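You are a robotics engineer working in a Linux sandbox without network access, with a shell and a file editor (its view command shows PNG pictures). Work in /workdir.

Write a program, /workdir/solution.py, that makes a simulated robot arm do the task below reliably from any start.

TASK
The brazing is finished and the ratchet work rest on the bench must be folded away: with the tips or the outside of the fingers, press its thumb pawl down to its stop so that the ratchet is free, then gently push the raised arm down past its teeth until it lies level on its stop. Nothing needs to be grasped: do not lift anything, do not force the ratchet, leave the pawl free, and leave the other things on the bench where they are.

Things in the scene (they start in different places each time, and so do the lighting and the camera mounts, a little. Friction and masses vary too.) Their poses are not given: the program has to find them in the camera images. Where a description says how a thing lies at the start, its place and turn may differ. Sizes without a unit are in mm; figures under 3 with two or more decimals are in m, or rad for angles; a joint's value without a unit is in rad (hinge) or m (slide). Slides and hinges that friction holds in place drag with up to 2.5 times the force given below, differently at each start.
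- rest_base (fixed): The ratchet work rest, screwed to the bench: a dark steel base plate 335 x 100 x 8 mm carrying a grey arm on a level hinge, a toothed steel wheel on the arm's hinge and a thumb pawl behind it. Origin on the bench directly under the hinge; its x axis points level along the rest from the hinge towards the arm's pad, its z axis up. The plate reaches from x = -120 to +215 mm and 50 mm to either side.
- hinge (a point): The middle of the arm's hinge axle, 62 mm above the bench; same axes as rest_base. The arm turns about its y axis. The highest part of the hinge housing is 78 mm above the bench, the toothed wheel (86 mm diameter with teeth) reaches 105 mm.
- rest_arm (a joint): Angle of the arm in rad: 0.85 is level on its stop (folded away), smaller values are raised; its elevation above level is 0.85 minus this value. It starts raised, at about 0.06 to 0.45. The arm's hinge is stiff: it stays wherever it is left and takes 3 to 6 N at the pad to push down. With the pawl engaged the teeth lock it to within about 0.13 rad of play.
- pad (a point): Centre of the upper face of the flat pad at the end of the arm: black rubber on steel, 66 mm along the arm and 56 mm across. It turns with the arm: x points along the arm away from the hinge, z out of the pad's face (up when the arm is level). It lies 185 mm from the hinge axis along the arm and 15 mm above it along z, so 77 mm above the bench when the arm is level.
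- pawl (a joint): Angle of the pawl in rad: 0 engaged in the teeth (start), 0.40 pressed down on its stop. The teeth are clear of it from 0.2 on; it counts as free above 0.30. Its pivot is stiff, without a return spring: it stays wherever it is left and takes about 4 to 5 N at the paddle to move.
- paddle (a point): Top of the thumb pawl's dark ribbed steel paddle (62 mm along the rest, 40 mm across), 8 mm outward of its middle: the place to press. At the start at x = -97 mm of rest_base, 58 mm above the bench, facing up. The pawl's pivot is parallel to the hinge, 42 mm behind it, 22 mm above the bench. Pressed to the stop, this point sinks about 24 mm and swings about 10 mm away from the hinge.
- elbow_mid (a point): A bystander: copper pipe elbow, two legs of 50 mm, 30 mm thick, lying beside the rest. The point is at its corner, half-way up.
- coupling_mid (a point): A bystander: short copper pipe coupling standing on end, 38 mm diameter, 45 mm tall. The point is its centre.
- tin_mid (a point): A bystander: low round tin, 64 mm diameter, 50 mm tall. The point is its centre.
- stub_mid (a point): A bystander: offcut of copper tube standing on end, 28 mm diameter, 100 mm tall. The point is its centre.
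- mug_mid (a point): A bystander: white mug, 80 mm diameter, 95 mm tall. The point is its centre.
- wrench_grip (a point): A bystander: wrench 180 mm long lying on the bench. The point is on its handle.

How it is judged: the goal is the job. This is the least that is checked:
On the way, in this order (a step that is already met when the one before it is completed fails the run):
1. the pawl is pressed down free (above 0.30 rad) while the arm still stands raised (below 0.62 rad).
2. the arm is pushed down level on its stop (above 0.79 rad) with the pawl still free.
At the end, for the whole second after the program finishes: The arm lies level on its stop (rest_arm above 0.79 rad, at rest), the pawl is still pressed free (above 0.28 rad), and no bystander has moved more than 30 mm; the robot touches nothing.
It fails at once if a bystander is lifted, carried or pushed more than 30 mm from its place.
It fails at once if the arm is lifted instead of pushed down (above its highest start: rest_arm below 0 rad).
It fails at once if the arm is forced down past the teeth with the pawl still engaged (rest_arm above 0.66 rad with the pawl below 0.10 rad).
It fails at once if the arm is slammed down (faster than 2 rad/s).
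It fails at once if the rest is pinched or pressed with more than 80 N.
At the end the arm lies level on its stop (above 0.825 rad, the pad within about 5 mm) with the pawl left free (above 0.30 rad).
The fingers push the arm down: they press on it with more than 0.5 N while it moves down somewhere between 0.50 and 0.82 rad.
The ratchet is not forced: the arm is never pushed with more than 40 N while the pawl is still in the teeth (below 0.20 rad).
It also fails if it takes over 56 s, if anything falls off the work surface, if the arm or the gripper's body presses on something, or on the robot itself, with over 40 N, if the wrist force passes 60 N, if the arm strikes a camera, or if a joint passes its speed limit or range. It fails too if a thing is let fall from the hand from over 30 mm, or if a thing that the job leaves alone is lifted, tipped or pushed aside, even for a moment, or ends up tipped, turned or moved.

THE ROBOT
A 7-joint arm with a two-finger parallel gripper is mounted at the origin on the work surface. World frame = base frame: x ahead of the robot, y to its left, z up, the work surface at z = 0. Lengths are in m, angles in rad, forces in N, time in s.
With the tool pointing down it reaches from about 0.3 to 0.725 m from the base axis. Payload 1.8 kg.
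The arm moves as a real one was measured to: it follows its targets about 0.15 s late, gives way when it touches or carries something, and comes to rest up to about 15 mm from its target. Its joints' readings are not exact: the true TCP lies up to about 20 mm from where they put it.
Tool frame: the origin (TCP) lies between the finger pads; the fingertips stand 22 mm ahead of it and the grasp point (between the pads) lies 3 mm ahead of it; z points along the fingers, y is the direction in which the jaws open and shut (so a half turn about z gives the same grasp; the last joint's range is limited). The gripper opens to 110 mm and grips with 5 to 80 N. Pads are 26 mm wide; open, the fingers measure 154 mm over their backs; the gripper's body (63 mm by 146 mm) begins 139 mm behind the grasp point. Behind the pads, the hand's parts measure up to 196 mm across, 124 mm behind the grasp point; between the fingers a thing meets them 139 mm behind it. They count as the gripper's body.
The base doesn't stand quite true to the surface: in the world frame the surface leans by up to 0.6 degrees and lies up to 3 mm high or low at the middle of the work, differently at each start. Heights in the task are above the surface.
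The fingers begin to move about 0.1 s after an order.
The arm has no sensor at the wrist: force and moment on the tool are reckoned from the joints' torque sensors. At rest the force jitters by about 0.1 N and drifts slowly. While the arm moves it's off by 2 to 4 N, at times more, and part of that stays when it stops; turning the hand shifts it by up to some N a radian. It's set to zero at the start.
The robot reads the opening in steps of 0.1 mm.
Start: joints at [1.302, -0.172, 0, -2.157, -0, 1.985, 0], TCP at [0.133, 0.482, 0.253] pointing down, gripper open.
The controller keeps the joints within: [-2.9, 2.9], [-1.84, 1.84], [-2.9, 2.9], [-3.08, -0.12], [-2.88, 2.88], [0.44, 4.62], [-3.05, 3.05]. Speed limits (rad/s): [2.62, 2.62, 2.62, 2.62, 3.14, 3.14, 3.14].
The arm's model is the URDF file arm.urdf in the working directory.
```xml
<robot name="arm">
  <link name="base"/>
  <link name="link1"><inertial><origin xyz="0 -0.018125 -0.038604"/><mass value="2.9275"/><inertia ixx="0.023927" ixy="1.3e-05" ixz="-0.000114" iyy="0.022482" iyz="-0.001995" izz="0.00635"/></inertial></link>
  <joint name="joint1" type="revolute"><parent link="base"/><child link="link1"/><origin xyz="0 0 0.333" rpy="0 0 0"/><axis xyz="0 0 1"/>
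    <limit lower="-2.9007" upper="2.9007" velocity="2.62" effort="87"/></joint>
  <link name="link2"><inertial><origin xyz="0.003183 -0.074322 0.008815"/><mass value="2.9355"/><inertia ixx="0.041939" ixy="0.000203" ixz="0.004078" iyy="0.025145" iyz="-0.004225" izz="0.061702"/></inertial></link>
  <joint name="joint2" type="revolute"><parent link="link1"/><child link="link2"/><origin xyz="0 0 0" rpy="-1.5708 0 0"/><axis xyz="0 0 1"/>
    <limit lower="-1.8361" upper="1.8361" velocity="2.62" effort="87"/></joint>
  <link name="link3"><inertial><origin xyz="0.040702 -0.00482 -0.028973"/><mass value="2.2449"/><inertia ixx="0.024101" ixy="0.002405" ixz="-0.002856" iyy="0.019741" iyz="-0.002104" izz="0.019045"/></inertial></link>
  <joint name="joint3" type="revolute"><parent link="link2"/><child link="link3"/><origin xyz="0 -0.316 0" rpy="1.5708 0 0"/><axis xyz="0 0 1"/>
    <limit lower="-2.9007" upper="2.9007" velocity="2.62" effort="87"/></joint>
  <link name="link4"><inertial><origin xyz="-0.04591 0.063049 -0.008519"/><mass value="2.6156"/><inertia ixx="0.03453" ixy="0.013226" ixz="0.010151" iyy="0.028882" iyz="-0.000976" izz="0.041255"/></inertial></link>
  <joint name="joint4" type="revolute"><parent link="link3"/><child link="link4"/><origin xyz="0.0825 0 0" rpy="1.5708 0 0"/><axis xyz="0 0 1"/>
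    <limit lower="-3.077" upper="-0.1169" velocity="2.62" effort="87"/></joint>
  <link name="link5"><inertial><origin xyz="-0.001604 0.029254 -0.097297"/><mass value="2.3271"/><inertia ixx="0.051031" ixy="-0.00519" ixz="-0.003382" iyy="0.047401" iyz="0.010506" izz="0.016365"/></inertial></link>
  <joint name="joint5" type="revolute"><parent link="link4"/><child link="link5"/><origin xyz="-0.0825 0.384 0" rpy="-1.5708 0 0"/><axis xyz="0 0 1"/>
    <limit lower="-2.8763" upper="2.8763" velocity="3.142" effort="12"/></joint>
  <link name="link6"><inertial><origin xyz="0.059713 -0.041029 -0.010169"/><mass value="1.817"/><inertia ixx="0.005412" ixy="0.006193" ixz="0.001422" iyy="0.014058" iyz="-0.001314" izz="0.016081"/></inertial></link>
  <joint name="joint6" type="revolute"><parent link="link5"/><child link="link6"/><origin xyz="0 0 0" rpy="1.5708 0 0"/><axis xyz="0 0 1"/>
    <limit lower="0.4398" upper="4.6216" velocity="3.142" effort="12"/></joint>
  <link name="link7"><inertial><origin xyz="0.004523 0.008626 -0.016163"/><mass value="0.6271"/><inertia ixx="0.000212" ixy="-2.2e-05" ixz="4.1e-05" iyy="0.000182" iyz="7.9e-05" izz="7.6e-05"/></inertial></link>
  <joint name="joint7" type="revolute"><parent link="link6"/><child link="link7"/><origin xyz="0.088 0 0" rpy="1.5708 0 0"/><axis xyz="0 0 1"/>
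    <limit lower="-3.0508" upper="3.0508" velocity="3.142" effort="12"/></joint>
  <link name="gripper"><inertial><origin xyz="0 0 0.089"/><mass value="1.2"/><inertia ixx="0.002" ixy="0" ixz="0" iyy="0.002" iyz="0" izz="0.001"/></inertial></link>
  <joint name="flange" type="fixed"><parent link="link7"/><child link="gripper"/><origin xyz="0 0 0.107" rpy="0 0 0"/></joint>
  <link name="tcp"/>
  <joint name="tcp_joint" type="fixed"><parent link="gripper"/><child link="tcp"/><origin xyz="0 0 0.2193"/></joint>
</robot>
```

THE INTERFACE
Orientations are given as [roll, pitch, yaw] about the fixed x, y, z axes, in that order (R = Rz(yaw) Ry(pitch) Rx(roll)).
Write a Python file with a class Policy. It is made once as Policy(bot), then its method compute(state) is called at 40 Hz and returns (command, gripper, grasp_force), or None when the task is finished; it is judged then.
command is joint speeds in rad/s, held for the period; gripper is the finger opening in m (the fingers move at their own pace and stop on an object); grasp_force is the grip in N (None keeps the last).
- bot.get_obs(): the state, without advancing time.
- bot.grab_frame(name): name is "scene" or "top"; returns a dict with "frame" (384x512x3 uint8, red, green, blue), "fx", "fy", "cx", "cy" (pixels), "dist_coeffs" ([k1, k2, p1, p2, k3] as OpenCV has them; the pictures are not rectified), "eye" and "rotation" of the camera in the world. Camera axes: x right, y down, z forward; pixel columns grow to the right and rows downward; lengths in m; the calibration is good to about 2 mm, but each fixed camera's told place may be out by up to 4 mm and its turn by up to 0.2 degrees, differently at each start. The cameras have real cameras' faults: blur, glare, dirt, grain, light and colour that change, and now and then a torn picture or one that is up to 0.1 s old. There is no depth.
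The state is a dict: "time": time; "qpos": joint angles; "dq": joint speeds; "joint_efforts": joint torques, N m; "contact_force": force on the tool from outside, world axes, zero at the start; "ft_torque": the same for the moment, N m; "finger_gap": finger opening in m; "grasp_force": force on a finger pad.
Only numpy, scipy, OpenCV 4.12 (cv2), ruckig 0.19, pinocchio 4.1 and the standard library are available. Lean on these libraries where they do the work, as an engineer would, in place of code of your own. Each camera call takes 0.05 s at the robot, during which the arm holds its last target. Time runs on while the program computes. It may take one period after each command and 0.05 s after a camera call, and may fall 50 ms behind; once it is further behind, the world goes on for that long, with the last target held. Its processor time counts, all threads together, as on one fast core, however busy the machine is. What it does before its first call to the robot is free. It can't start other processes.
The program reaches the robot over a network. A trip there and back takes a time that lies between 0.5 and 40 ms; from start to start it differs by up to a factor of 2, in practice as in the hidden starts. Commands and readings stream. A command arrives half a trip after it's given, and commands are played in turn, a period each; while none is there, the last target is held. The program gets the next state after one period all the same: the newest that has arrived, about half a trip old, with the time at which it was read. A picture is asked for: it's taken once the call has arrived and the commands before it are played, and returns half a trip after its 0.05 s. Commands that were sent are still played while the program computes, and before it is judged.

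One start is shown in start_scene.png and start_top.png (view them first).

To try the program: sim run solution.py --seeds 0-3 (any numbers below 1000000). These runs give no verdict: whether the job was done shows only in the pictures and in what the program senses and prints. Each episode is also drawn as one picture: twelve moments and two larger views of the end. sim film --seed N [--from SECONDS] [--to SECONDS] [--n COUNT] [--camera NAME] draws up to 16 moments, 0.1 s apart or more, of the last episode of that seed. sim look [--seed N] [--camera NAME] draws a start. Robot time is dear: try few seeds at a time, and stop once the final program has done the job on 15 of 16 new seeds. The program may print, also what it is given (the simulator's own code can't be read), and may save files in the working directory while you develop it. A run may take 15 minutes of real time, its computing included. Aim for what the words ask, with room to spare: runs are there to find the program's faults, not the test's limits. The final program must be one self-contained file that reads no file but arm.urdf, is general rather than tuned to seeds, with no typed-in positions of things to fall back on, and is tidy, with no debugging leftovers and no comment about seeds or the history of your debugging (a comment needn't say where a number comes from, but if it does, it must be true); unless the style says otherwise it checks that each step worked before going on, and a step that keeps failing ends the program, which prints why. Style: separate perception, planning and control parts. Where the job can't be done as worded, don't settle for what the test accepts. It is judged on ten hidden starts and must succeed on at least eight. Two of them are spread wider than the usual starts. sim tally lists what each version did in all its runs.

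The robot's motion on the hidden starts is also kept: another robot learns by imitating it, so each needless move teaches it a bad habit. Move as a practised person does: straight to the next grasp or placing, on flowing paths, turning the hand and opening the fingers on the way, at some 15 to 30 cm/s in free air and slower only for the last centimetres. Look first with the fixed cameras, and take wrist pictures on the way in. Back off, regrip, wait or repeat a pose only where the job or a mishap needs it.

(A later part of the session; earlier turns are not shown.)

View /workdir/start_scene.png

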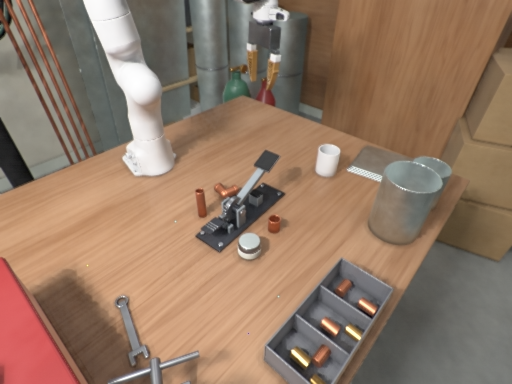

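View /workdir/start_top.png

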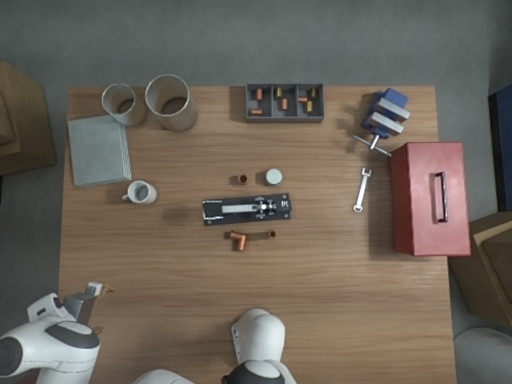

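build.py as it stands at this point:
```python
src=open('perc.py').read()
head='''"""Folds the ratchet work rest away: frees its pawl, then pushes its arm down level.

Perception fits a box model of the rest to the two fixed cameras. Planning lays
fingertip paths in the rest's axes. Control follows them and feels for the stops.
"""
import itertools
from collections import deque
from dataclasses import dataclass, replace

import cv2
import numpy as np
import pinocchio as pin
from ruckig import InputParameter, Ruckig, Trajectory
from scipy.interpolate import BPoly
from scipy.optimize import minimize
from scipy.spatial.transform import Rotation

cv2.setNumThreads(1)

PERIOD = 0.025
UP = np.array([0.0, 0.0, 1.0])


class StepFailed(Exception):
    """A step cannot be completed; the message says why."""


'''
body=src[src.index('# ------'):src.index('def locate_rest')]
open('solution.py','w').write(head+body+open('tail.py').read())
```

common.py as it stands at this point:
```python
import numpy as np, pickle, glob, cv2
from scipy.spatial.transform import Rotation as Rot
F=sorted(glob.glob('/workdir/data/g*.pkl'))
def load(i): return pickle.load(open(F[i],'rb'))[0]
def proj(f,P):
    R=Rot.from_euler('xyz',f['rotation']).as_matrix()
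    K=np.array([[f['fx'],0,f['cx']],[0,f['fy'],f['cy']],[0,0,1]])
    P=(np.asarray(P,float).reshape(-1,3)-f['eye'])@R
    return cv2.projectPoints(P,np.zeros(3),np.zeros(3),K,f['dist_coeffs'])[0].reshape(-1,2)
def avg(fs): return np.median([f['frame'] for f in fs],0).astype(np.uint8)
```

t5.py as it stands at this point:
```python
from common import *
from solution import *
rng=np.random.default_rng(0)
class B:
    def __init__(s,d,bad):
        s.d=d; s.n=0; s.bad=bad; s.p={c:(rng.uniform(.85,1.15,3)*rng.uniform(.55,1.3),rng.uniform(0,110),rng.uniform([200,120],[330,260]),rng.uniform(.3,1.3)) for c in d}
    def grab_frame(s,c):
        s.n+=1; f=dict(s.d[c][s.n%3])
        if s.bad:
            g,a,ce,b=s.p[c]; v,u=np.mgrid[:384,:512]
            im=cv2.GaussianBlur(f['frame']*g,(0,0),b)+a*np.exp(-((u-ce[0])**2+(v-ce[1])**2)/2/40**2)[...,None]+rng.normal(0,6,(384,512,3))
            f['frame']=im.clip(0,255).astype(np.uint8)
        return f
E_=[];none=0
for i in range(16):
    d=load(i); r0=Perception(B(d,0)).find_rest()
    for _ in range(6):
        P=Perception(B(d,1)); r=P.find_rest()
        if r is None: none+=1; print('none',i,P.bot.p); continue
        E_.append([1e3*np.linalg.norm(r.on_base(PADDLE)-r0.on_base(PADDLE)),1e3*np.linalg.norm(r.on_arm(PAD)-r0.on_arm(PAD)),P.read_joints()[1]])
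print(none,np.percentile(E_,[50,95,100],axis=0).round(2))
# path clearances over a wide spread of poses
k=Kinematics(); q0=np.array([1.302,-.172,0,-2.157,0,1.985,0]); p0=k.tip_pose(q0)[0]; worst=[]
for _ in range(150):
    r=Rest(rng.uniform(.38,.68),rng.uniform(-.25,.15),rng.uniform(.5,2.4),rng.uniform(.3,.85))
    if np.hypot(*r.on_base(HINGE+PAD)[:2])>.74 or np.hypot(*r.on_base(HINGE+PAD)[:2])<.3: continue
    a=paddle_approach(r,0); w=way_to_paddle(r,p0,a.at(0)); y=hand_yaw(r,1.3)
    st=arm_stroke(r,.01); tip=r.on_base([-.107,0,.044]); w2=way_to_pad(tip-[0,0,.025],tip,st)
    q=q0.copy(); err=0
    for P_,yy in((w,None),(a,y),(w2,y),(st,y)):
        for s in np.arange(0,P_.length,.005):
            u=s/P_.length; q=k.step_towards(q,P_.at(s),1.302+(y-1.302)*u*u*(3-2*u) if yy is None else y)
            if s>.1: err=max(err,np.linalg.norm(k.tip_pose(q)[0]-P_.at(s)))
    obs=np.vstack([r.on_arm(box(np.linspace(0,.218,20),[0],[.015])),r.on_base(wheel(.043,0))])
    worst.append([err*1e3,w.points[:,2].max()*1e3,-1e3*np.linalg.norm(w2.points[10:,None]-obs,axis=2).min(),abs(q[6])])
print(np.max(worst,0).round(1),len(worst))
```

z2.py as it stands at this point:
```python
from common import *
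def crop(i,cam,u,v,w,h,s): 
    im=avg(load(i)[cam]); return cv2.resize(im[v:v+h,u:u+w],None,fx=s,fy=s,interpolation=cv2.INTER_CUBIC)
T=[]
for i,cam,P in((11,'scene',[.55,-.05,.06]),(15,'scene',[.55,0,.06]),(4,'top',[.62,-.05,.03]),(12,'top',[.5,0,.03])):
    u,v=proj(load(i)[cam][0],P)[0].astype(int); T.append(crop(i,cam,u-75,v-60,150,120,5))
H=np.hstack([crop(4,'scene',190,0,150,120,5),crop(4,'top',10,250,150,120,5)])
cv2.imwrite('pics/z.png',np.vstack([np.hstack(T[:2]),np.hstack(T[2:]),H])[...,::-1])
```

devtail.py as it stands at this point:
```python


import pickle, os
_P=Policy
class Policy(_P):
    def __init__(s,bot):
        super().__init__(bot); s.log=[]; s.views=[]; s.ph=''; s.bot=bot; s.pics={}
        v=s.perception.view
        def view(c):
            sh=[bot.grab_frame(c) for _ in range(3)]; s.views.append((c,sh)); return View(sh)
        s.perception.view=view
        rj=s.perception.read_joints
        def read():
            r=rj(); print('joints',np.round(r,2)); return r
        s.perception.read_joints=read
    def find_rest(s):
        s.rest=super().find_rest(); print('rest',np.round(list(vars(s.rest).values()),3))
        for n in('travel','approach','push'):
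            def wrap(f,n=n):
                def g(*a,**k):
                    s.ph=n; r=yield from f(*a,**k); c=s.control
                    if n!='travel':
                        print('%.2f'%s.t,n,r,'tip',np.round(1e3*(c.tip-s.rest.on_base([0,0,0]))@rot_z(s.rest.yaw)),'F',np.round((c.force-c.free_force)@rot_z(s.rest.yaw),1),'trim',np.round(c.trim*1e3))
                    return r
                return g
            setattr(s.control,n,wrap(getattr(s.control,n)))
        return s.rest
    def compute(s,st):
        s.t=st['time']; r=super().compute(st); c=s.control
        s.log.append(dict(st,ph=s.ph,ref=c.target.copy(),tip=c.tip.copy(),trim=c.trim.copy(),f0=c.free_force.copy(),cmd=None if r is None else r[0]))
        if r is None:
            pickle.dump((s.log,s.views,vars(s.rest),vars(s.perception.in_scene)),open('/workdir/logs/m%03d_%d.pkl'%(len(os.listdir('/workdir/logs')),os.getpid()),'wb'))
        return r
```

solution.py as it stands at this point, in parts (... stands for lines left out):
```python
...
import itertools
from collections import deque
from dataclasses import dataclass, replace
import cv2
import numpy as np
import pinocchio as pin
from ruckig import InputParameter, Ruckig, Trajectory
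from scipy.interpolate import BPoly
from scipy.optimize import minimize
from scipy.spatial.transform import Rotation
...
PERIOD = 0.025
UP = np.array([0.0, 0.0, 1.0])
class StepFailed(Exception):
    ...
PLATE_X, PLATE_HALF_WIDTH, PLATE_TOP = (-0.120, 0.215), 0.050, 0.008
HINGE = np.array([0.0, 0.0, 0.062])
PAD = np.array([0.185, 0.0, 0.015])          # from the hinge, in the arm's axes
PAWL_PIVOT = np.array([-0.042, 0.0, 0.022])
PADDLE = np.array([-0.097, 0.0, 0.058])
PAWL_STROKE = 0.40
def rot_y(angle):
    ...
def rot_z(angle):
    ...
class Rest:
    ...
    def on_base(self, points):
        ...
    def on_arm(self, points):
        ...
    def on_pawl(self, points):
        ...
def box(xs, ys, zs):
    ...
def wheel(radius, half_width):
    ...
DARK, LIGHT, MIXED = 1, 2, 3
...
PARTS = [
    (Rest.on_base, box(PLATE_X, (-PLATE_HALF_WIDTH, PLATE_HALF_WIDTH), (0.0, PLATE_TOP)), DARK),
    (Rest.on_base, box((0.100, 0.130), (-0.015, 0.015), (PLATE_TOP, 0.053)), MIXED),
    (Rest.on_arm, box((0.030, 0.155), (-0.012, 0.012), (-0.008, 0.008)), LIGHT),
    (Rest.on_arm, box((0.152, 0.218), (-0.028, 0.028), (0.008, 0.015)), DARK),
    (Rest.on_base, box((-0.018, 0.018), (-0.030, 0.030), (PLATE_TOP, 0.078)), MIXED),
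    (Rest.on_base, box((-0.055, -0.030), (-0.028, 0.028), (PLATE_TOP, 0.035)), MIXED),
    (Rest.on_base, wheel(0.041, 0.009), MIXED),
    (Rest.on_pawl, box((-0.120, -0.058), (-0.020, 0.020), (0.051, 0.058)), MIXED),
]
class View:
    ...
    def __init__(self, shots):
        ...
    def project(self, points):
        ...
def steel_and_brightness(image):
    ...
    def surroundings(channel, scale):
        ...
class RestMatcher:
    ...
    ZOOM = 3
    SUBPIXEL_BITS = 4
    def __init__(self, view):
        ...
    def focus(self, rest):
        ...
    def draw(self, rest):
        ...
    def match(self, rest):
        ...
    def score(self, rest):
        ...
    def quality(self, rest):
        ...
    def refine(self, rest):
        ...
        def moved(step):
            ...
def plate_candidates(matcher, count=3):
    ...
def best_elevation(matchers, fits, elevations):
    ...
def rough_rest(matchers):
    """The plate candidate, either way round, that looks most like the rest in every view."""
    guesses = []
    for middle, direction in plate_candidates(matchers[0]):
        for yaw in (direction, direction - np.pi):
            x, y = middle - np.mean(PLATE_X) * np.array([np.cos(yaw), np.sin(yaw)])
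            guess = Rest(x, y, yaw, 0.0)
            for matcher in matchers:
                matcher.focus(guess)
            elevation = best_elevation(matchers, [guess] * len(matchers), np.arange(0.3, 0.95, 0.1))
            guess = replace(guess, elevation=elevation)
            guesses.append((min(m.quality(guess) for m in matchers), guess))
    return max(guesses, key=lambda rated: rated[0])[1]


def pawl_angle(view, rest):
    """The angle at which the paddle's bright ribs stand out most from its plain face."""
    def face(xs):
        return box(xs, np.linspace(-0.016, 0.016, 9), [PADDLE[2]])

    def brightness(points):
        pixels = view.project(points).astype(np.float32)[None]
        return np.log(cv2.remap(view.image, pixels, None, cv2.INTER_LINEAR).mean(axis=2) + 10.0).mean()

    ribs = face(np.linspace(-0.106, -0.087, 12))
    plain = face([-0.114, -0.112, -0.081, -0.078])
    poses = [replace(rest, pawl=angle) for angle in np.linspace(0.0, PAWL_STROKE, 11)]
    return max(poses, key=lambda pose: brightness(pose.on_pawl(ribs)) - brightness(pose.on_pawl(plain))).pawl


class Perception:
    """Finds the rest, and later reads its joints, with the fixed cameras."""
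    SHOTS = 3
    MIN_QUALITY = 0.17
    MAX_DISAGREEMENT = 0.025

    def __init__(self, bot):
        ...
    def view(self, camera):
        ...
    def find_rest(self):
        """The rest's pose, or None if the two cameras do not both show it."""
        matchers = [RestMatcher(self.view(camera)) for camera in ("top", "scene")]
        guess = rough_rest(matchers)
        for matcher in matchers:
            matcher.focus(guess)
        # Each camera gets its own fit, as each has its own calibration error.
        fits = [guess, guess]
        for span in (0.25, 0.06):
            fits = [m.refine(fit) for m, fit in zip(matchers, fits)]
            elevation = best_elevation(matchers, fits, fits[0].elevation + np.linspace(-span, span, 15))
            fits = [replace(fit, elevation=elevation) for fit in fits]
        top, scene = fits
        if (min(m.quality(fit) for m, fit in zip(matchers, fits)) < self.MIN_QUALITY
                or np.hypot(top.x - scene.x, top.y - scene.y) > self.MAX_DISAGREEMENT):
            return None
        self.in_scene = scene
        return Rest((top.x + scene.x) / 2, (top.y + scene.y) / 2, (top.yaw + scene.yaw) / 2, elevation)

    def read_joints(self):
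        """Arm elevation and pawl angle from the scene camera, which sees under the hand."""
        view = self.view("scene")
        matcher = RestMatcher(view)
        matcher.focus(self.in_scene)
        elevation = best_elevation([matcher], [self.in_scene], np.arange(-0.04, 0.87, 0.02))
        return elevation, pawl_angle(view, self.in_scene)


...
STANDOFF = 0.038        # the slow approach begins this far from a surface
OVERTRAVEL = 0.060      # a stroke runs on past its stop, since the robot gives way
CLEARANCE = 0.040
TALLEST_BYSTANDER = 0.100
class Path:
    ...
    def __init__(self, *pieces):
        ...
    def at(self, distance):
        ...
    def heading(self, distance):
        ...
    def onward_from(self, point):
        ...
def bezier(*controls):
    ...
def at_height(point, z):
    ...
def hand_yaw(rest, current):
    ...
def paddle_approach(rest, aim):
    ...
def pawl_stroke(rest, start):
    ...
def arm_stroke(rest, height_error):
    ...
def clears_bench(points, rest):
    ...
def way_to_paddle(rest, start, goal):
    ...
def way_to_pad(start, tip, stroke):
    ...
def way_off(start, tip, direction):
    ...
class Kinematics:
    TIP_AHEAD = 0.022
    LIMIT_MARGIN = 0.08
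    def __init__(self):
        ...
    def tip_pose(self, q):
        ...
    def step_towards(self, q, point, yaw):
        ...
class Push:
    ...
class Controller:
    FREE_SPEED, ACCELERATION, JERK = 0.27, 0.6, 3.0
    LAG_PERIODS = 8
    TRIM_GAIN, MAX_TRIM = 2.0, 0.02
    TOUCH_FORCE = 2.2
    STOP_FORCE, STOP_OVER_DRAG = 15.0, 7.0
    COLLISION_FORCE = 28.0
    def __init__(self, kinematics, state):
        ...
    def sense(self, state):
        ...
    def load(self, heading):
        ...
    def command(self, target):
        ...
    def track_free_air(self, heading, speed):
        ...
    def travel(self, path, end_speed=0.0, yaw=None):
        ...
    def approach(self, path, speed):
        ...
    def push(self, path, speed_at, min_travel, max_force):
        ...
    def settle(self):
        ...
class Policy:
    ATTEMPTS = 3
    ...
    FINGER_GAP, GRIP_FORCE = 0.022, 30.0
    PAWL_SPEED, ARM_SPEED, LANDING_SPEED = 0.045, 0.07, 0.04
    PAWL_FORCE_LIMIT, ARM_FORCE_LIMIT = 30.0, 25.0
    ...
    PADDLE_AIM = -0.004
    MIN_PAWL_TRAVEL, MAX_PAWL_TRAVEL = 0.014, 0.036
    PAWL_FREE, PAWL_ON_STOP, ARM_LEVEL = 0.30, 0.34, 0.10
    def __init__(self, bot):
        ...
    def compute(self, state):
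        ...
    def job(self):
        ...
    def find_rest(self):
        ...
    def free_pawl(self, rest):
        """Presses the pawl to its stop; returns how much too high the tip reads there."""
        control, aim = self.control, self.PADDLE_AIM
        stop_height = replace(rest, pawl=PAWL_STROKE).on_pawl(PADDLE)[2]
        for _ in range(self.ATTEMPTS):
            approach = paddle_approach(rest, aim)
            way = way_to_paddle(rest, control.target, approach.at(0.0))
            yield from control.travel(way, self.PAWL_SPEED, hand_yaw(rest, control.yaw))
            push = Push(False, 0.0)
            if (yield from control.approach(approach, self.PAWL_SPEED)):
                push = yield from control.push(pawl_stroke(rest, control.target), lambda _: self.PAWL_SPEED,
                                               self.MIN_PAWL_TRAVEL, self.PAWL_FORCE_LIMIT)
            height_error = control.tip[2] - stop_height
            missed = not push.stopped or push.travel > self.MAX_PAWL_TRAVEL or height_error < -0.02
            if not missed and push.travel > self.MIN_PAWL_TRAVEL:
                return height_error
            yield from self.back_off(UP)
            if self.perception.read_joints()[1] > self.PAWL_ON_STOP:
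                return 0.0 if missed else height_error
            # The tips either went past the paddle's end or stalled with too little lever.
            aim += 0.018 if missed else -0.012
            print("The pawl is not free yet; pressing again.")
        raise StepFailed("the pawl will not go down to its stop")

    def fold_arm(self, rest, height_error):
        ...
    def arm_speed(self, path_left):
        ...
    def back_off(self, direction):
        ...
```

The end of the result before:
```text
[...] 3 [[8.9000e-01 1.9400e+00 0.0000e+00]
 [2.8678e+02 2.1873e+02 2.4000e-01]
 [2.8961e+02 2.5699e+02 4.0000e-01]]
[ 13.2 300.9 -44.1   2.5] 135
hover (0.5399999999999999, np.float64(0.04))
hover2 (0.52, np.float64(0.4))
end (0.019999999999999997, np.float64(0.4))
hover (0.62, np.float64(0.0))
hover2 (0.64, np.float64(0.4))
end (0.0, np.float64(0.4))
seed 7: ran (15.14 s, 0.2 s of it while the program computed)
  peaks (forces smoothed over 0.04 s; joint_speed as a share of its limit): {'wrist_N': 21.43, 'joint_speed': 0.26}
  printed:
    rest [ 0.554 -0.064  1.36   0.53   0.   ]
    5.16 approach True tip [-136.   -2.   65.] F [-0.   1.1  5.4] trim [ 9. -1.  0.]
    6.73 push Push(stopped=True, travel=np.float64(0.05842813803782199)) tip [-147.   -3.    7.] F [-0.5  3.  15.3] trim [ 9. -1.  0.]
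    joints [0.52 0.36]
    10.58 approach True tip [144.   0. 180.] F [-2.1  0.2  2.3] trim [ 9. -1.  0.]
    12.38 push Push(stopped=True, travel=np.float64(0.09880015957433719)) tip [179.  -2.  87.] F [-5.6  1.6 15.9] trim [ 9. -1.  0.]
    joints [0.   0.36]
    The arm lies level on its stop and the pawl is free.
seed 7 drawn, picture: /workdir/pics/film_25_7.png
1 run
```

```bash
cd /workdir; python3 - <<'E'
s=open('tail.py').read()
def rep(a,b):
    global s
    assert s.count(a)==1,a
    s=s.replace(a,b)
rep('''            if self.perception.read_joints()[1] > self.PAWL_ON_STOP:
                return 0.0 if missed else height_error
''','''            if not missed and self.perception.read_joints()[1] > self.PAWL_ON_STOP:
                return height_error
''')
rep("min(m.quality(guess) for m in matchers)","sum(m.quality(guess) for m in matchers)")
rep("most like the rest in every view","most like the rest in the views")
rep("The pawl is not free yet; pressing again.","The pawl is not on its stop yet; pressing again.")
open('tail.py','w').write(s)
s=open('t5.py').read()
s=s.replace("range(6)","range(12)").replace("print('none',i,P.bot.p); ","").replace("print(none,","print('none',none,'flips',sum(e[0]>50 for e in E_),")
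s=s.replace("    obs=","    if err>.002: print(r,err,q.round(2))\n    obs=")
open('t5.py','w').write(s)
E
python3 build.py; python3 t5.py; cp solution.py keep.py; sed -i 's/^    warmth -= np.perc.*//' solution.py; python3 t5.py | head -3; cp keep.py solution.py
```

```text
none 8 flips 0 [[ 0.87  1.6   0.  ]
 [ 2.72  5.25  0.04]
 [ 7.33 15.32  0.04]]
Rest(x=0.4208010302606824, y=-0.1849751703700488, yaw=2.293320406420247, elevation=0.5390884236940203, pawl=0.0) 0.015238271972867241 [-0.19 -0.46  0.05 -3.    0.04  2.55  0.67]
[ 15.2 300.9 -44.1   2.4] 136
none 17 flips 0 [[ 0.87  1.93  0.  ]
 [ 3.12  8.39  0.04]
 [ 7.3  17.77  0.08]]
```

```bash
cd /workdir; python3 - <<'E'
s=open('tail.py').read()
a="if (min(m.quality(fit) for m, fit in zip(matchers, fits)) < self.MIN_QUALITY"
assert a in s
s=s.replace(a,"if (np.mean([m.quality(fit) for m, fit in zip(matchers, fits)]) < self.MIN_QUALITY").replace("MIN_QUALITY = 0.17","MIN_QUALITY = 0.22")
s=s.replace("or None if the two cameras do not both show it.","or None if the fit is poor or the two cameras disagree.")
open('tail.py','w').write(s)
E
python3 build.py; python3 t5.py | head -3; cat solution.py devtail.py > dev.py; (cat dev.py; echo "Policy.PADDLE_AIM=-0.040") > mis2.py;  sim run mis2.py --seeds 7; sed -n '/^# The job/,$p' solution.py
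```

```text
none 1 flips 0 [[ 0.92  1.67  0.  ]
 [ 3.49  5.86  0.04]
 [18.49 12.73  0.04]]
seed 7: ran (19.24 s, 0.2 s of it while the program computed)
  peaks (forces smoothed over 0.04 s; joint_speed as a share of its limit): {'wrist_N': 32.13, 'joint_speed': 0.26}
  printed:
    rest [ 0.554 -0.064  1.36   0.53   0.   ]
    5.16 approach True tip [-136.   -2.   65.] F [-0.   1.1  5.4] trim [ 9. -1.  0.]
    6.73 push Push(stopped=True, travel=np.float64(0.05842813803782199)) tip [-147.   -3.    7.] F [-0.5  3.  15.3] trim [ 9. -1.  0.]
    The pawl is not on its stop yet; pressing again.
    9.91 approach True tip [-119.    3.   45.] F [-0.1  1.1  6. ] trim [ 7. -2.  0.]
    10.86 push Push(stopped=True, travel=np.float64(0.013939491630856336)) tip [-128.   -1.   36.] F [ 1.1  5.2 29.6] trim [ 7. -2.  0.]
    joints [0.52 0.4 ]
    14.71 approach True tip [144.   2. 179.] F [-2.1  0.1  2.2] trim [ 7. -2.  0.]
    16.48 push Push(stopped=True, travel=np.float64(0.09786516691430609)) tip [178.  -0.  88.] F [-2.3  2.7 15.6] trim [ 7. -2.  0.]
    joints [0.  0.4]
    The arm lies level on its stop and the pawl is free.
seed 7 drawn, picture: /workdir/pics/film_26_7.png
1 run
# The job
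# ----------------------------------------------------------------------------
class Policy:
    ATTEMPTS = 3
    # Two spread tips cover the narrow paddle even when the hand is well off its middle.
    FINGER_GAP, GRIP_FORCE = 0.022, 30.0
    PAWL_SPEED, ARM_SPEED, LANDING_SPEED = 0.045, 0.07, 0.04
    PAWL_FORCE_LIMIT, ARM_FORCE_LIMIT = 30.0, 25.0
    # The tilting paddle bears on the tips' edge nearest the hinge, so they aim a little outward.
    PADDLE_AIM = -0.004
    MIN_PAWL_TRAVEL, MAX_PAWL_TRAVEL = 0.014, 0.036
    PAWL_FREE, PAWL_ON_STOP, ARM_LEVEL = 0.30, 0.34, 0.10

    def __init__(self, bot):
        self.perception = Perception(bot)
        self.kinematics = Kinematics()
        self.control = None
        self.steps = self.job()

    def compute(self, state):
        if self.control is None:
            self.control = Controller(self.kinematics, state)
        self.control.sense(state)
        try:
            return next(self.steps), self.FINGER_GAP, self.GRIP_FORCE
        except StopIteration:
            return None
        except StepFailed as failure:
            print(f"Giving up: {failure}.")
            return None

    def job(self):
        rest = self.find_rest()
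        height_error = yield from self.free_pawl(rest)
        for _ in range(self.ATTEMPTS):
            stopped = yield from self.fold_arm(rest, height_error)
            elevation, pawl = self.perception.read_joints()
            if stopped and elevation < self.ARM_LEVEL and pawl > self.PAWL_FREE:
                print("The arm lies level on its stop and the pawl is free.")
                return
            print(f"Not folded yet: arm {elevation:.2f} rad above level, pawl at {pawl:.2f} rad.")
            rest = replace(rest, elevation=max(elevation, 0.0))
            if pawl <= self.PAWL_FREE:
                height_error = yield from self.free_pawl(rest)
        raise StepFailed("the arm will not stay level on its stop with the pawl free")

    def find_rest(self):
        for _ in range(self.ATTEMPTS):
            rest = self.perception.find_rest()
            if rest is not None:
                return rest
        raise StepFailed("the cameras do not show the work rest")

    def free_pawl(self, rest):
        """Presses the pawl to its stop; returns how much too high the tip reads there."""
        control, aim = self.control, self.PADDLE_AIM
        stop_height = replace(rest, pawl=PAWL_STROKE).on_pawl(PADDLE)[2]
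        for _ in range(self.ATTEMPTS):
            approach = paddle_approach(rest, aim)
            way = way_to_paddle(rest, control.target, approach.at(0.0))
            yield from control.travel(way, self.PAWL_SPEED, hand_yaw(rest, control.yaw))
            push = Push(False, 0.0)
            if (yield from control.approach(approach, self.PAWL_SPEED)):
                push = yield from control.push(pawl_stroke(rest, control.target), lambda _: self.PAWL_SPEED,
                                               self.MIN_PAWL_TRAVEL, self.PAWL_FORCE_LIMIT)
            height_error = control.tip[2] - stop_height
            missed = not push.stopped or push.travel > self.MAX_PAWL_TRAVEL or height_error < -0.02
            if not missed and push.travel > self.MIN_PAWL_TRAVEL:
                return height_error
            yield from self.back_off(UP)
            if not missed and self.perception.read_joints()[1] > self.PAWL_ON_STOP:
                return height_error
            # The tips either went past the paddle's end or stalled with too little lever.
            aim += 0.018 if missed else -0.012
            print("The pawl is not on its stop yet; pressing again.")
        raise StepFailed("the pawl will not go down to its stop")

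    def fold_arm(self, rest, height_error):
        """Pushes the arm down and withdraws; returns whether it came up against something firm."""
        control = self.control
        stroke = arm_stroke(rest, height_error)
        level = (HINGE + PAD)[2] + height_error
        yield from control.travel(way_to_pad(control.target, control.tip, stroke), self.ARM_SPEED)
        push = Push(False, 0.0)
        if (yield from control.approach(stroke, self.ARM_SPEED)):
            push = yield from control.push(stroke.onward_from(control.target), self.arm_speed,
                                           control.tip[2] - level - 0.02, self.ARM_FORCE_LIMIT)
        elevation = np.arcsin(np.clip((control.tip[2] - level) / PAD[0], 0.0, 1.0))
        yield from self.back_off(rot_z(rest.yaw) @ rot_y(-elevation) @ UP)
        return push.stopped

    def arm_speed(self, path_left):
        return np.interp(path_left - OVERTRAVEL, [0.0, 0.025], [self.LANDING_SPEED, self.ARM_SPEED])

    def back_off(self, direction):
        yield from self.control.travel(way_off(self.control.target, self.control.tip, direction))
        yield from self.control.settle()
```

```bash
cd /workdir; cat > t6.py <<'E'
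import glob,pickle,numpy as np,itertools
for fn in sorted(glob.glob('logs/m*')):
    log=pickle.load(open(fn,'rb'))[0]; out=[]
    for ph,g in itertools.groupby(log,lambda l:l['ph']):
        g=list(g)
        if ph=='approach' and len(g)>8:
            L=[-(b['contact_force']-a['f0'])@((b['ref']-a['ref'])/np.linalg.norm(b['ref']-a['ref'])) for a,b in zip(g,g[1:])]
            out.append('%.1f/%.2fs'%(np.minimum(L[:-5],L[1:-4]).max(),len(g)*.025))
    c=np.array([l['cmd'] for l in log[:-1]])
    print(fn,out,'max dv/step %.2f'%np.abs(np.diff(c,axis=0)).max())
E
python3 t6.py
```

```text
logs/m002_10824.pkl ['0.4/0.90s', '0.4/0.58s'] max dv/step 0.12
logs/m003_10826.pkl ['0.9/0.95s', '0.3/0.62s'] max dv/step 0.11
logs/m004_10825.pkl ['1.2/0.90s', '0.5/0.60s'] max dv/step 0.10
logs/m005_13957.pkl ['0.7/0.90s', '0.3/0.60s'] max dv/step 0.11
logs/m006_15878.pkl ['0.4/0.58s', '0.8/0.95s', '0.8/0.53s'] max dv/step 0.10
logs/m007_17124.pkl ['1.0/0.90s'] max dv/step 0.38
logs/m008_18532.pkl ['1.0/0.90s', '0.4/0.53s'] max dv/step 0.09
logs/m009_19450.pkl ['1.0/0.90s', '0.7/1.33s', '1.2/0.58s'] max dv/step 0.24
```

```bash
cd /workdir; sim run solution.py --seeds 100-107
```

```text
seed 100: ran (13.34 s, 0.16 s of it while the program computed)
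  peaks (forces smoothed over 0.04 s; joint_speed as a share of its limit): {'wrist_N': 25.36, 'joint_speed': 0.26}
  printed:
    The arm lies level on its stop and the pawl is free.
seed 101: ran (12.99 s, 0.17 s of it while the program computed)
  peaks (forces smoothed over 0.04 s; joint_speed as a share of its limit): {'wrist_N': 23.33, 'joint_speed': 0.26}
  printed:
    The arm lies level on its stop and the pawl is free.
seed 102: ran (14.02 s, 0.17 s of it while the program computed)
  peaks (forces smoothed over 0.04 s; joint_speed as a share of its limit): {'wrist_N': 20.16, 'joint_speed': 0.29}
  printed:
    The arm lies level on its stop and the pawl is free.
seed 103: ran (13.92 s, 0.18 s of it while the program computed)
  peaks (forces smoothed over 0.04 s; joint_speed as a share of its limit): {'wrist_N': 22.06, 'joint_speed': 0.28}
  printed:
    The arm lies level on its stop and the pawl is free.
seed 104: ran (12.44 s, 0.17 s of it while the program computed)
  peaks (forces smoothed over 0.04 s; joint_speed as a share of its limit): {'wrist_N': 20.58, 'joint_speed': 0.23}
  printed:
    The arm lies level on its stop and the pawl is free.
seed 105: ran (12.85 s, 0.15 s of it while the program computed)
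  peaks (forces smoothed over 0.04 s; joint_speed as a share of its limit): {'wrist_N': 22.79, 'joint_speed': 0.27}
  printed:
    The arm lies level on its stop and the pawl is free.
seed 106: ran (13.69 s, 0.18 s of it while the program computed)
  peaks (forces smoothed over 0.04 s; joint_speed as a share of its limit): {'wrist_N': 20.43, 'joint_speed': 0.31}
  printed:
    The arm lies level on its stop and the pawl is free.
seed 107: ran (13.47 s, 0.14 s of it while the program computed)
  peaks (forces smoothed over 0.04 s; joint_speed as a share of its limit): {'wrist_N': 21.06, 'joint_speed': 0.27}
  printed:
    The arm lies level on its stop and the pawl is free.
seed 100 drawn, picture: /workdir/pics/film_34_100.png
seed 101 drawn, picture: /workdir/pics/film_34_101.png
seed 102 drawn, picture: /workdir/pics/film_34_102.png
seed 103 drawn, picture: /workdir/pics/film_34_103.png
seed 104 drawn, picture: /workdir/pics/film_34_104.png
seed 105 drawn, picture: /workdir/pics/film_34_105.png
seed 106 drawn, picture: /workdir/pics/film_34_106.png
seed 107 drawn, picture: /workdir/pics/film_34_107.png
8 run
```

```bash
cd /workdir; sim run solution.py --seeds 108-115 | grep -v drawn; sim tally | tail -4; python3 -c "
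import cv2,glob,numpy as np
T=[]
for s in range(100,116):
    im=cv2.imread(sorted(glob.glob('pics/film_*_%d.png'%s))[-1])[675:,600:]
    T.append(cv2.putText(cv2.resize(im[150:350,190:440],None,fx=1.7,fy=1.7,interpolation=cv2.INTER_CUBIC),str(s),(5,20),0,.6,(0,255,255),2))
cv2.imwrite('pics/z.png',np.vstack([np.hstack(T[k*4:k*4+4]) for k in range(4)]))"
```

View /workdir/pics/z.png

```text
seed 108: ran (13.36 s, 0.18 s of it while the program computed)
  peaks (forces smoothed over 0.04 s; joint_speed as a share of its limit): {'wrist_N': 22.18, 'joint_speed': 0.27}
  printed:
    The arm lies level on its stop and the pawl is free.
seed 109: ran (12.74 s, 0.17 s of it while the program computed)
  peaks (forces smoothed over 0.04 s; joint_speed as a share of its limit): {'wrist_N': 23.64, 'joint_speed': 0.25}
  printed:
    The arm lies level on its stop and the pawl is free.
seed 110: ran (12.87 s, 0.19 s of it while the program computed)
  peaks (forces smoothed over 0.04 s; joint_speed as a share of its limit): {'wrist_N': 20.92, 'joint_speed': 0.3}
  printed:
    The arm lies level on its stop and the pawl is free.
seed 111: ran (12.59 s, 0.16 s of it while the program computed)
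  peaks (forces smoothed over 0.04 s; joint_speed as a share of its limit): {'wrist_N': 20.16, 'joint_speed': 0.29}
  printed:
    The arm lies level on its stop and the pawl is free.
seed 112: ran (13.12 s, 0.16 s of it while the program computed)
  peaks (forces smoothed over 0.04 s; joint_speed as a share of its limit): {'wrist_N': 24.58, 'joint_speed': 0.28}
  printed:
    The arm lies level on its stop and the pawl is free.
seed 113: ran (13.37 s, 0.17 s of it while the program computed)
  peaks (forces smoothed over 0.04 s; joint_speed as a share of its limit): {'wrist_N': 23.08, 'joint_speed': 0.31}
  printed:
    The arm lies level on its stop and the pawl is free.
seed 114: ran (33.18 s, 0.19 s of it while the program computed)
  peaks (forces smoothed over 0.04 s; joint_speed as a share of its limit): {'wrist_N': 29.72, 'joint_speed': 0.27}
  printed:
    Not folded yet: arm 0.00 rad above level, pawl at 0.20 rad.
    Not folded yet: arm 0.00 rad above level, pawl at 0.20 rad.
    Not folded yet: arm 0.00 rad above level, pawl at 0.20 rad.
    Giving up: the arm will not stay level on its stop with the pawl free.
seed 115: ran (12.81 s, 0.17 s of it while the program computed)
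  peaks (forces smoothed over 0.04 s; joint_speed as a share of its limit): {'wrist_N': 22.05, 'joint_speed': 0.28}
  printed:
    The arm lies level on its stop and the pawl is free.
8 run
version 6, mis2.py: 1 runs, on seeds 7; peak wrist force 28 N, highest fall 0 mm, largest shift of a thing to be left alone 0 mm
version 7, mis2.py: 1 runs, on seeds 7; peak wrist force 21 N, highest fall 0 mm, largest shift of a thing to be left alone 0 mm
version 8, mis2.py: 1 runs, on seeds 7; peak wrist force 32 N, highest fall 0 mm, largest shift of a thing to be left alone 0 mm
version 9, solution.py as it stands: 16 runs, on seeds 100-115; peak wrist force 30 N, highest fall 0 mm, largest shift of a thing to be left alone 0 mm
```

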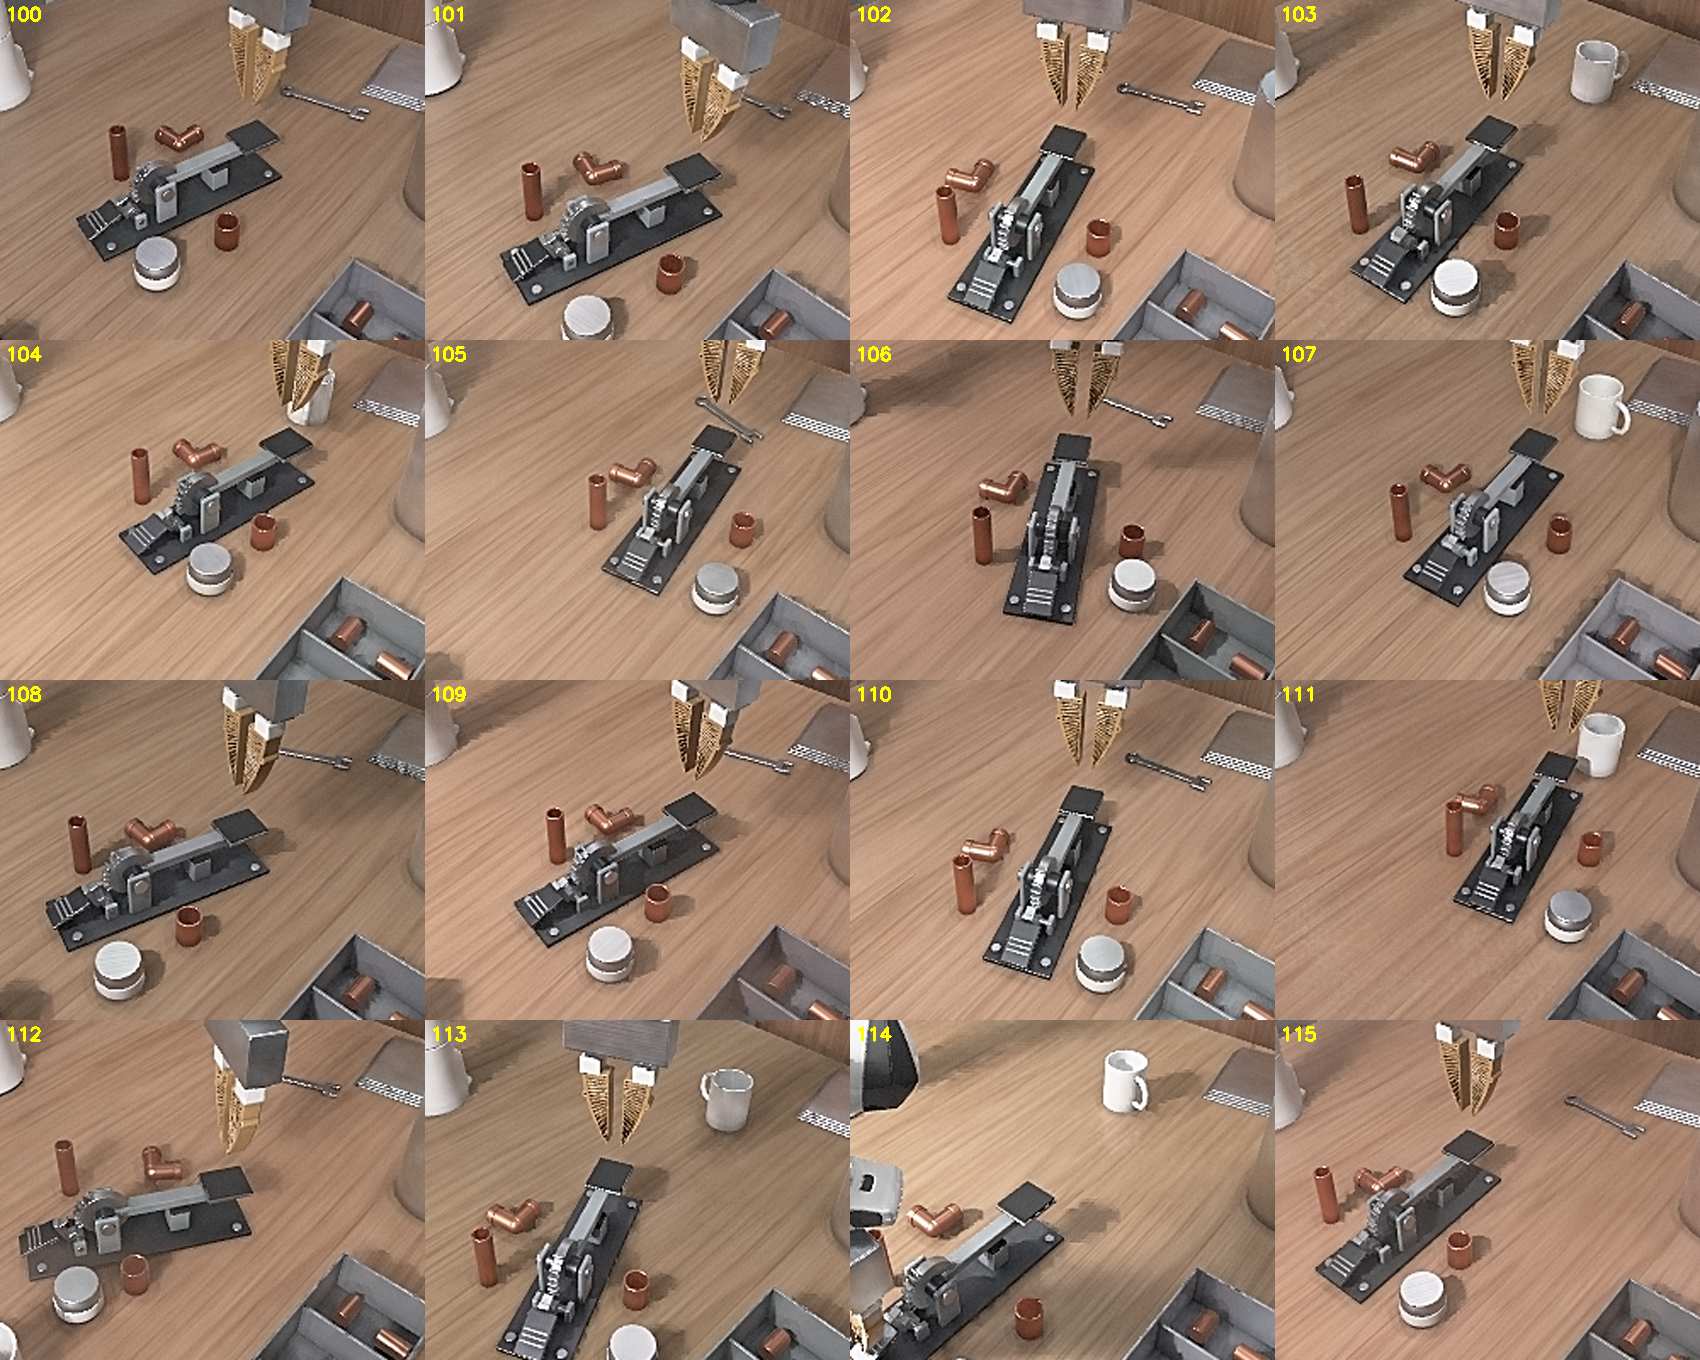

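```bash
cd /workdir; sim run dev.py --seeds 114; cat > t7.py <<'E'
import glob,pickle
from solution import *
log,views,rest,sc=pickle.load(open(sorted(glob.glob('logs/m*'))[-1],'rb')); sc=Rest(**sc); T=[]
for c,sh in views[1:4]:
    V=View(sh); c0=V.project(sc.on_base(PADDLE)).astype(int)-40; s=6
    im=cv2.resize(V.image[c0[1]:c0[1]+80,c0[0]:c0[0]+80].astype(np.uint8),None,fx=s,fy=s,interpolation=cv2.INTER_CUBIC)
    for a,col in((0,(255,0,0)),(.4,(0,255,0))):
        for u in (V.project(replace(sc,pawl=a).on_pawl(box((-.106,-.087),(-.02,.02),[.058])))-c0+.5)*s: cv2.circle(im,tuple(u.astype(int)),2,col,-1)
    T.append(im)
cv2.imwrite('pics/z.png',np.hstack(T)[...,::-1])
E
python3 t7.py
```

View /workdir/pics/z.png

```text
seed 114: ran (33.18 s, 0.19 s of it while the program computed)
  peaks (forces smoothed over 0.04 s; joint_speed as a share of its limit): {'wrist_N': 29.72, 'joint_speed': 0.27}
  printed:
    rest [ 0.526 -0.209  1.531  0.464  0.   ]
    5.42 approach True tip [-100.   -1.   67.] F [-0.5  1.7  4.4] trim [ 9. -3.  0.]
    6.25 push Push(stopped=True, travel=np.float64(0.02400491512995015)) tip [-112.   -2.   46.] F [-0.9  3.  15.1] trim [ 9. -3.  0.]
    8.88 approach True tip [158.  -3. 172.] F [-1.  -0.   2.8] trim [ 9. -3.  0.]
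    10.72 push Push(stopped=True, travel=np.float64(0.09370799164248947)) tip [186.  -5.  83.] F [ 1.7  3.6 15.8] trim [ 9. -3.  0.]
    joints [0.  0.2]
    Not folded yet: arm 0.00 rad above level, pawl at 0.20 rad.
    15.10 approach True tip [-101.   -1.   53.] F [0.7 0.4 5.4] trim [ 6. -3. -0.]
    15.95 push Push(stopped=True, travel=np.float64(0.015548504730108695)) tip [-113.   -4.   44.] F [ 0.4  3.5 27.1] trim [ 6. -3. -0.]
    18.80 approach True tip [185.  -1.  83.] F [ 0.4  4.7 18.5] trim [ 7. -3. -0.]
    18.80 push Push(stopped=True, travel=np.float64(0.0)) tip [185.  -1.  83.] F [ 0.4  4.7 18.5] trim [ 7. -3. -0.]
    joints [0.  0.2]
    Not folded yet: arm 0.00 rad above level, pawl at 0.20 rad.
    23.10 approach True tip [-101.   -2.   52.] F [-0.   0.6  6. ] trim [ 6. -3. -1.]
    23.90 push Push(stopped=True, travel=np.float64(0.014251168448795428)) tip [-113.   -4.   44.] F [ 0.4  2.8 26.4] trim [ 6. -3. -1.]
    26.75 approach True tip [185.  -1.  83.] F [ 0.6  4.  18.3] trim [ 7. -2. -1.]
    26.75 push Push(stopped=True, travel=np.float64(0.0)) tip [185.  -1.  83.] F [ 0.6  4.  18.3] trim [ 7. -2. -1.]
    joints [0.  0.2]
    Not folded yet: arm 0.00 rad above level, pawl at 0.20 rad.
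    31.06 approach True tip [-101.   -2.   52.] F [-0.1  1.7  6.3] trim [ 6. -3. -1.]
    31.86 push Push(stopped=True, travel=np.float64(0.014070720023103339)) tip [-113.   -4.   44.] F [ 1.2  2.8 26.5] trim [ 6. -3. -1.]
    Giving up: the arm will not stay level on its stop with the pawl free.
seed 114 drawn, picture: /workdir/pics/film_43_114.png
1 run
```

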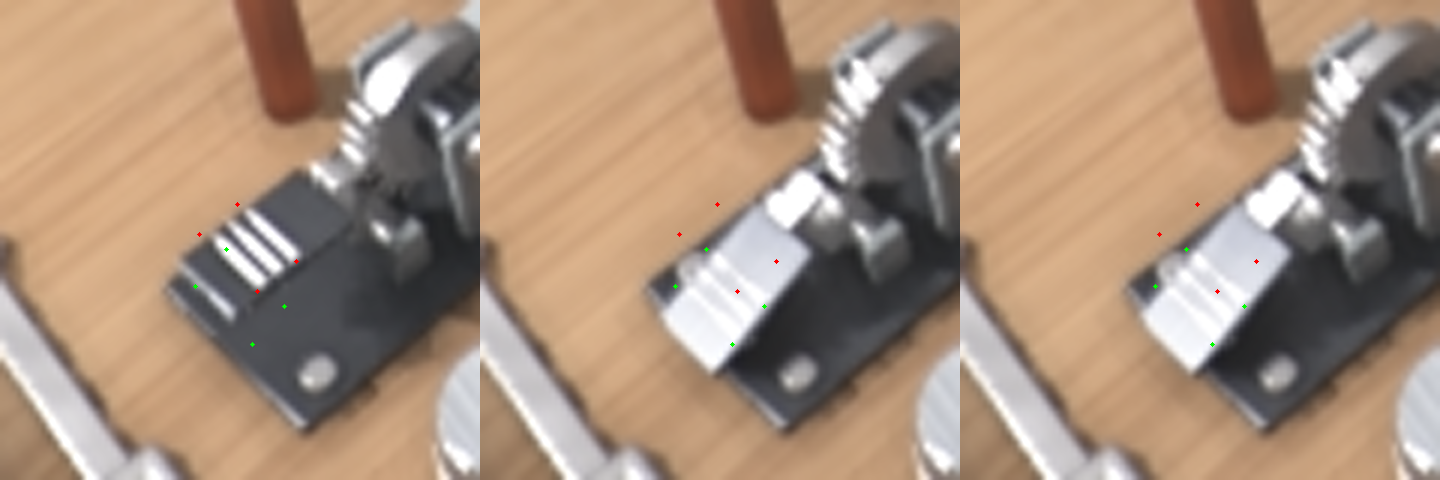

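```bash
cd /workdir; cat > t8.py <<'E'
import glob,pickle
from solution import *
from common import load
def con(view,rest):
    def face(xs): return box(xs, np.linspace(-0.016, 0.016, 9), [PADDLE[2]])
    def b(p): return np.log(cv2.remap(view.image, view.project(p).astype(np.float32)[None], None, cv2.INTER_LINEAR).mean(axis=2) + 10.0).mean()
    o=[];o2=[]
    for a in np.linspace(0,.4,11):
        r=replace(rest,pawl=a); R=b(r.on_pawl(face(np.linspace(-0.106, -0.087, 12)))); A=b(r.on_pawl(face([-.114,-.112]))); B=b(r.on_pawl(face([-.081,-.078])))
        o.append(R-(A+B)/2); o2.append(R-max(A,B))
    return '%.2f@%.2f  both-sides %.2f@%.2f'%(max(o),np.argmax(o)*.04,max(o2),np.argmax(o2)*.04)
class B:
    def __init__(s,d): s.d=d; s.n=0
    def grab_frame(s,c): s.n+=1; return s.d[c][s.n%3]
for i in range(16):
    d=load(i); P=Perception(B(d)); P.find_rest(); print(i,con(View(d['scene']),P.in_scene))
for fn in sorted(glob.glob('logs/m*')):
    log,views,rest,sc=pickle.load(open(fn,'rb')); print(fn,[con(View(sh),Rest(**sc)) for c,sh in views[2:4]])
E
python3 t8.py
```

```text
0 0.29@0.00  both-sides 0.27@0.00
1 0.20@0.04  both-sides 0.19@0.04
2 0.28@0.00  both-sides 0.25@0.00
3 0.51@0.00  both-sides 0.48@0.00
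4 0.43@0.00  both-sides 0.42@0.00
5 0.38@0.00  both-sides 0.33@0.00
6 0.47@0.00  both-sides 0.44@0.00
7 0.27@0.00  both-sides 0.24@0.00
8 0.23@0.00  both-sides 0.20@0.00
9 0.80@0.00  both-sides 0.79@0.00
10 0.14@0.00  both-sides 0.13@0.00
11 0.23@0.00  both-sides 0.20@0.00
12 0.63@0.00  both-sides 0.59@0.00
13 0.55@0.00  both-sides 0.54@0.00
14 0.60@0.00  both-sides 0.60@0.00
15 0.38@0.00  both-sides 0.34@0.00
logs/m002_10824.pkl ['0.14@0.40  both-sides 0.11@0.40']
logs/m003_10826.pkl ['0.62@0.36  both-sides 0.61@0.36']
logs/m004_10825.pkl ['0.41@0.40  both-sides 0.38@0.36']
logs/m005_13957.pkl ['0.48@0.40  both-sides 0.42@0.40']
logs/m006_15878.pkl ['0.55@0.00  both-sides 0.53@0.00', '0.22@0.36  both-sides 0.22@0.36']
logs/m007_17124.pkl ['0.27@0.32  both-sides 0.25@0.32', '0.27@0.32  both-sides 0.25@0.32']
logs/m008_18532.pkl ['0.28@0.36  both-sides 0.19@0.36', '0.30@0.36  both-sides 0.29@0.36']
logs/m009_19450.pkl ['0.31@0.40  both-sides 0.29@0.36', '0.30@0.40  both-sides 0.30@0.36']
logs/m010_5465.pkl ['0.09@0.20  both-sides 0.08@0.28', '0.10@0.20  both-sides 0.08@0.28']
```

```bash
cd /workdir; python3 - <<'E'
s=open('tail.py').read()
def rep(a,b):
    global s
    assert s.count(a)==1,a
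    s=s.replace(a,b)
i=s.index('def pawl_angle'); j=s.index('class Perception')
s=s[:i]+'''def pawl_angle(view, rest, min_contrast=0.17):
    """The angle at which the paddle's bright ribs stand out from its face; None if they do not."""
    def brightness(pose, xs):
        band = pose.on_pawl(box(xs, np.linspace(-0.016, 0.016, 9), [PADDLE[2]]))
        colours = cv2.remap(view.image, view.project(band).astype(np.float32)[None], None, cv2.INTER_LINEAR)
        return np.log(colours.mean(axis=2) + 10.0).mean()

    def contrast(pose):
        ribs = brightness(pose, np.linspace(-0.106, -0.087, 12))
        return ribs - max(brightness(pose, [-0.114, -0.112]), brightness(pose, [-0.081, -0.078]))

    best = max((replace(rest, pawl=angle) for angle in np.linspace(0.0, PAWL_STROKE, 11)), key=contrast)
    return best.pawl if contrast(best) > min_contrast else None


'''+s[j:]
rep('"""Arm elevation and pawl angle from the scene camera, which sees under the hand."""','"""Arm elevation and pawl angle (None if unreadable) from the scene camera."""')
i=s.index('    def job(self)'); j=s.index('    def find_rest(self):\n        for')
s=s[:i]+'''    def job(self):
        rest, pawl_in_doubt = self.find_rest(), True
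        for _ in range(self.ATTEMPTS):
            if pawl_in_doubt:
                height_error = yield from self.free_pawl(rest)
            stopped = yield from self.fold_arm(rest, height_error)
            elevation, pawl = self.perception.read_joints()
            level = stopped and elevation < self.ARM_LEVEL
            # Where a glint hides the pawl, a level arm bears out the stop that the fingers felt.
            pawl_in_doubt = not level if pawl is None else pawl < self.PAWL_FREE
            if level and not pawl_in_doubt:
                print("The arm lies level on its stop and the pawl is free.")
                return
            print("The pawl does not look free." if level else "The arm is not on its stop yet.")
            rest = replace(rest, elevation=max(elevation, 0.0))
        raise StepFailed("the arm will not stay level on its stop with the pawl free")

'''+s[j:]
rep("if not missed and self.perception.read_joints()[1] > self.PAWL_ON_STOP:","if not missed and self.pawl_on_stop(height_error):")
rep('''    def fold_arm(''','''    def pawl_on_stop(self, height_error):
        """Judges an unclear press by sight or, failing that, by the height at which it ended."""
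        _, pawl = self.perception.read_joints()
        return height_error < 0.018 if pawl is None else pawl > self.PAWL_ON_STOP

    def fold_arm(''')
open('tail.py','w').write(s)
E
sed -i "s/print('joints',np.round(r,2))/print('joints',r)/" devtail.py
python3 build.py; python3 -m pyflakes solution.py 2>&1 | head; awk 'length>115' solution.py; sim run solution.py --seeds 114; python3 - <<'E'
s=open('/workdir/mis1.py').read()
open('/workdir/mis1.py','w').write(open('/workdir/solution.py').read()+open('/workdir/devtail.py').read()+s[s.index('\n_Q=Policy'):])
E
sim run mis1.py --seeds 8
```

```text
seed 114: ran (13.48 s, 0.19 s of it while the program computed)
  peaks (forces smoothed over 0.04 s; joint_speed as a share of its limit): {'wrist_N': 21.11, 'joint_speed': 0.27}
  printed:
    The arm lies level on its stop and the pawl is free.
seed 114 drawn, picture: /workdir/pics/film_44_114.png
1 run
seed 8: ran (19.07 s, 0.17 s of it while the program computed)
  peaks (forces smoothed over 0.04 s; joint_speed as a share of its limit): {'wrist_N': 28.03, 'joint_speed': 0.28}
  printed:
    rest [ 0.512 -0.155  1.229  0.5    0.   ]
    6.72 approach True tip [153.   0. 179.] F [-1.5  0.5  2.7] trim [8. 1. 0.]
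    7.42 push Push(stopped=True, travel=np.float64(0.025611172764830846)) tip [166.   0. 156.] F [-8.1  4.  23.8] trim [8. 1. 0.]
    joints (0.38, np.float64(0.0))
    The arm is not on its stop yet.
    11.40 approach True tip [-100.   -0.   65.] F [-1.   1.2  3.4] trim [ 7. -0. -0.]
    12.20 push Push(stopped=True, travel=np.float64(0.02403410621124092)) tip [-111.   -0.   44.] F [-1.1  3.3 15.1] trim [ 7. -0. -0.]
    14.72 approach True tip [162.   0. 162.] F [-1.8 -0.   2.4] trim [ 7. -0. -0.]
    16.35 push Push(stopped=True, travel=np.float64(0.08120251275908882)) tip [185.  -1.  84.] F [-0.6  3.6 15.3] trim [ 7. -0. -0.]
    joints (-0.02, np.float64(0.32))
    The arm lies level on its stop and the pawl is free.
seed 8 drawn, picture: /workdir/pics/film_45_8.png
1 run
```

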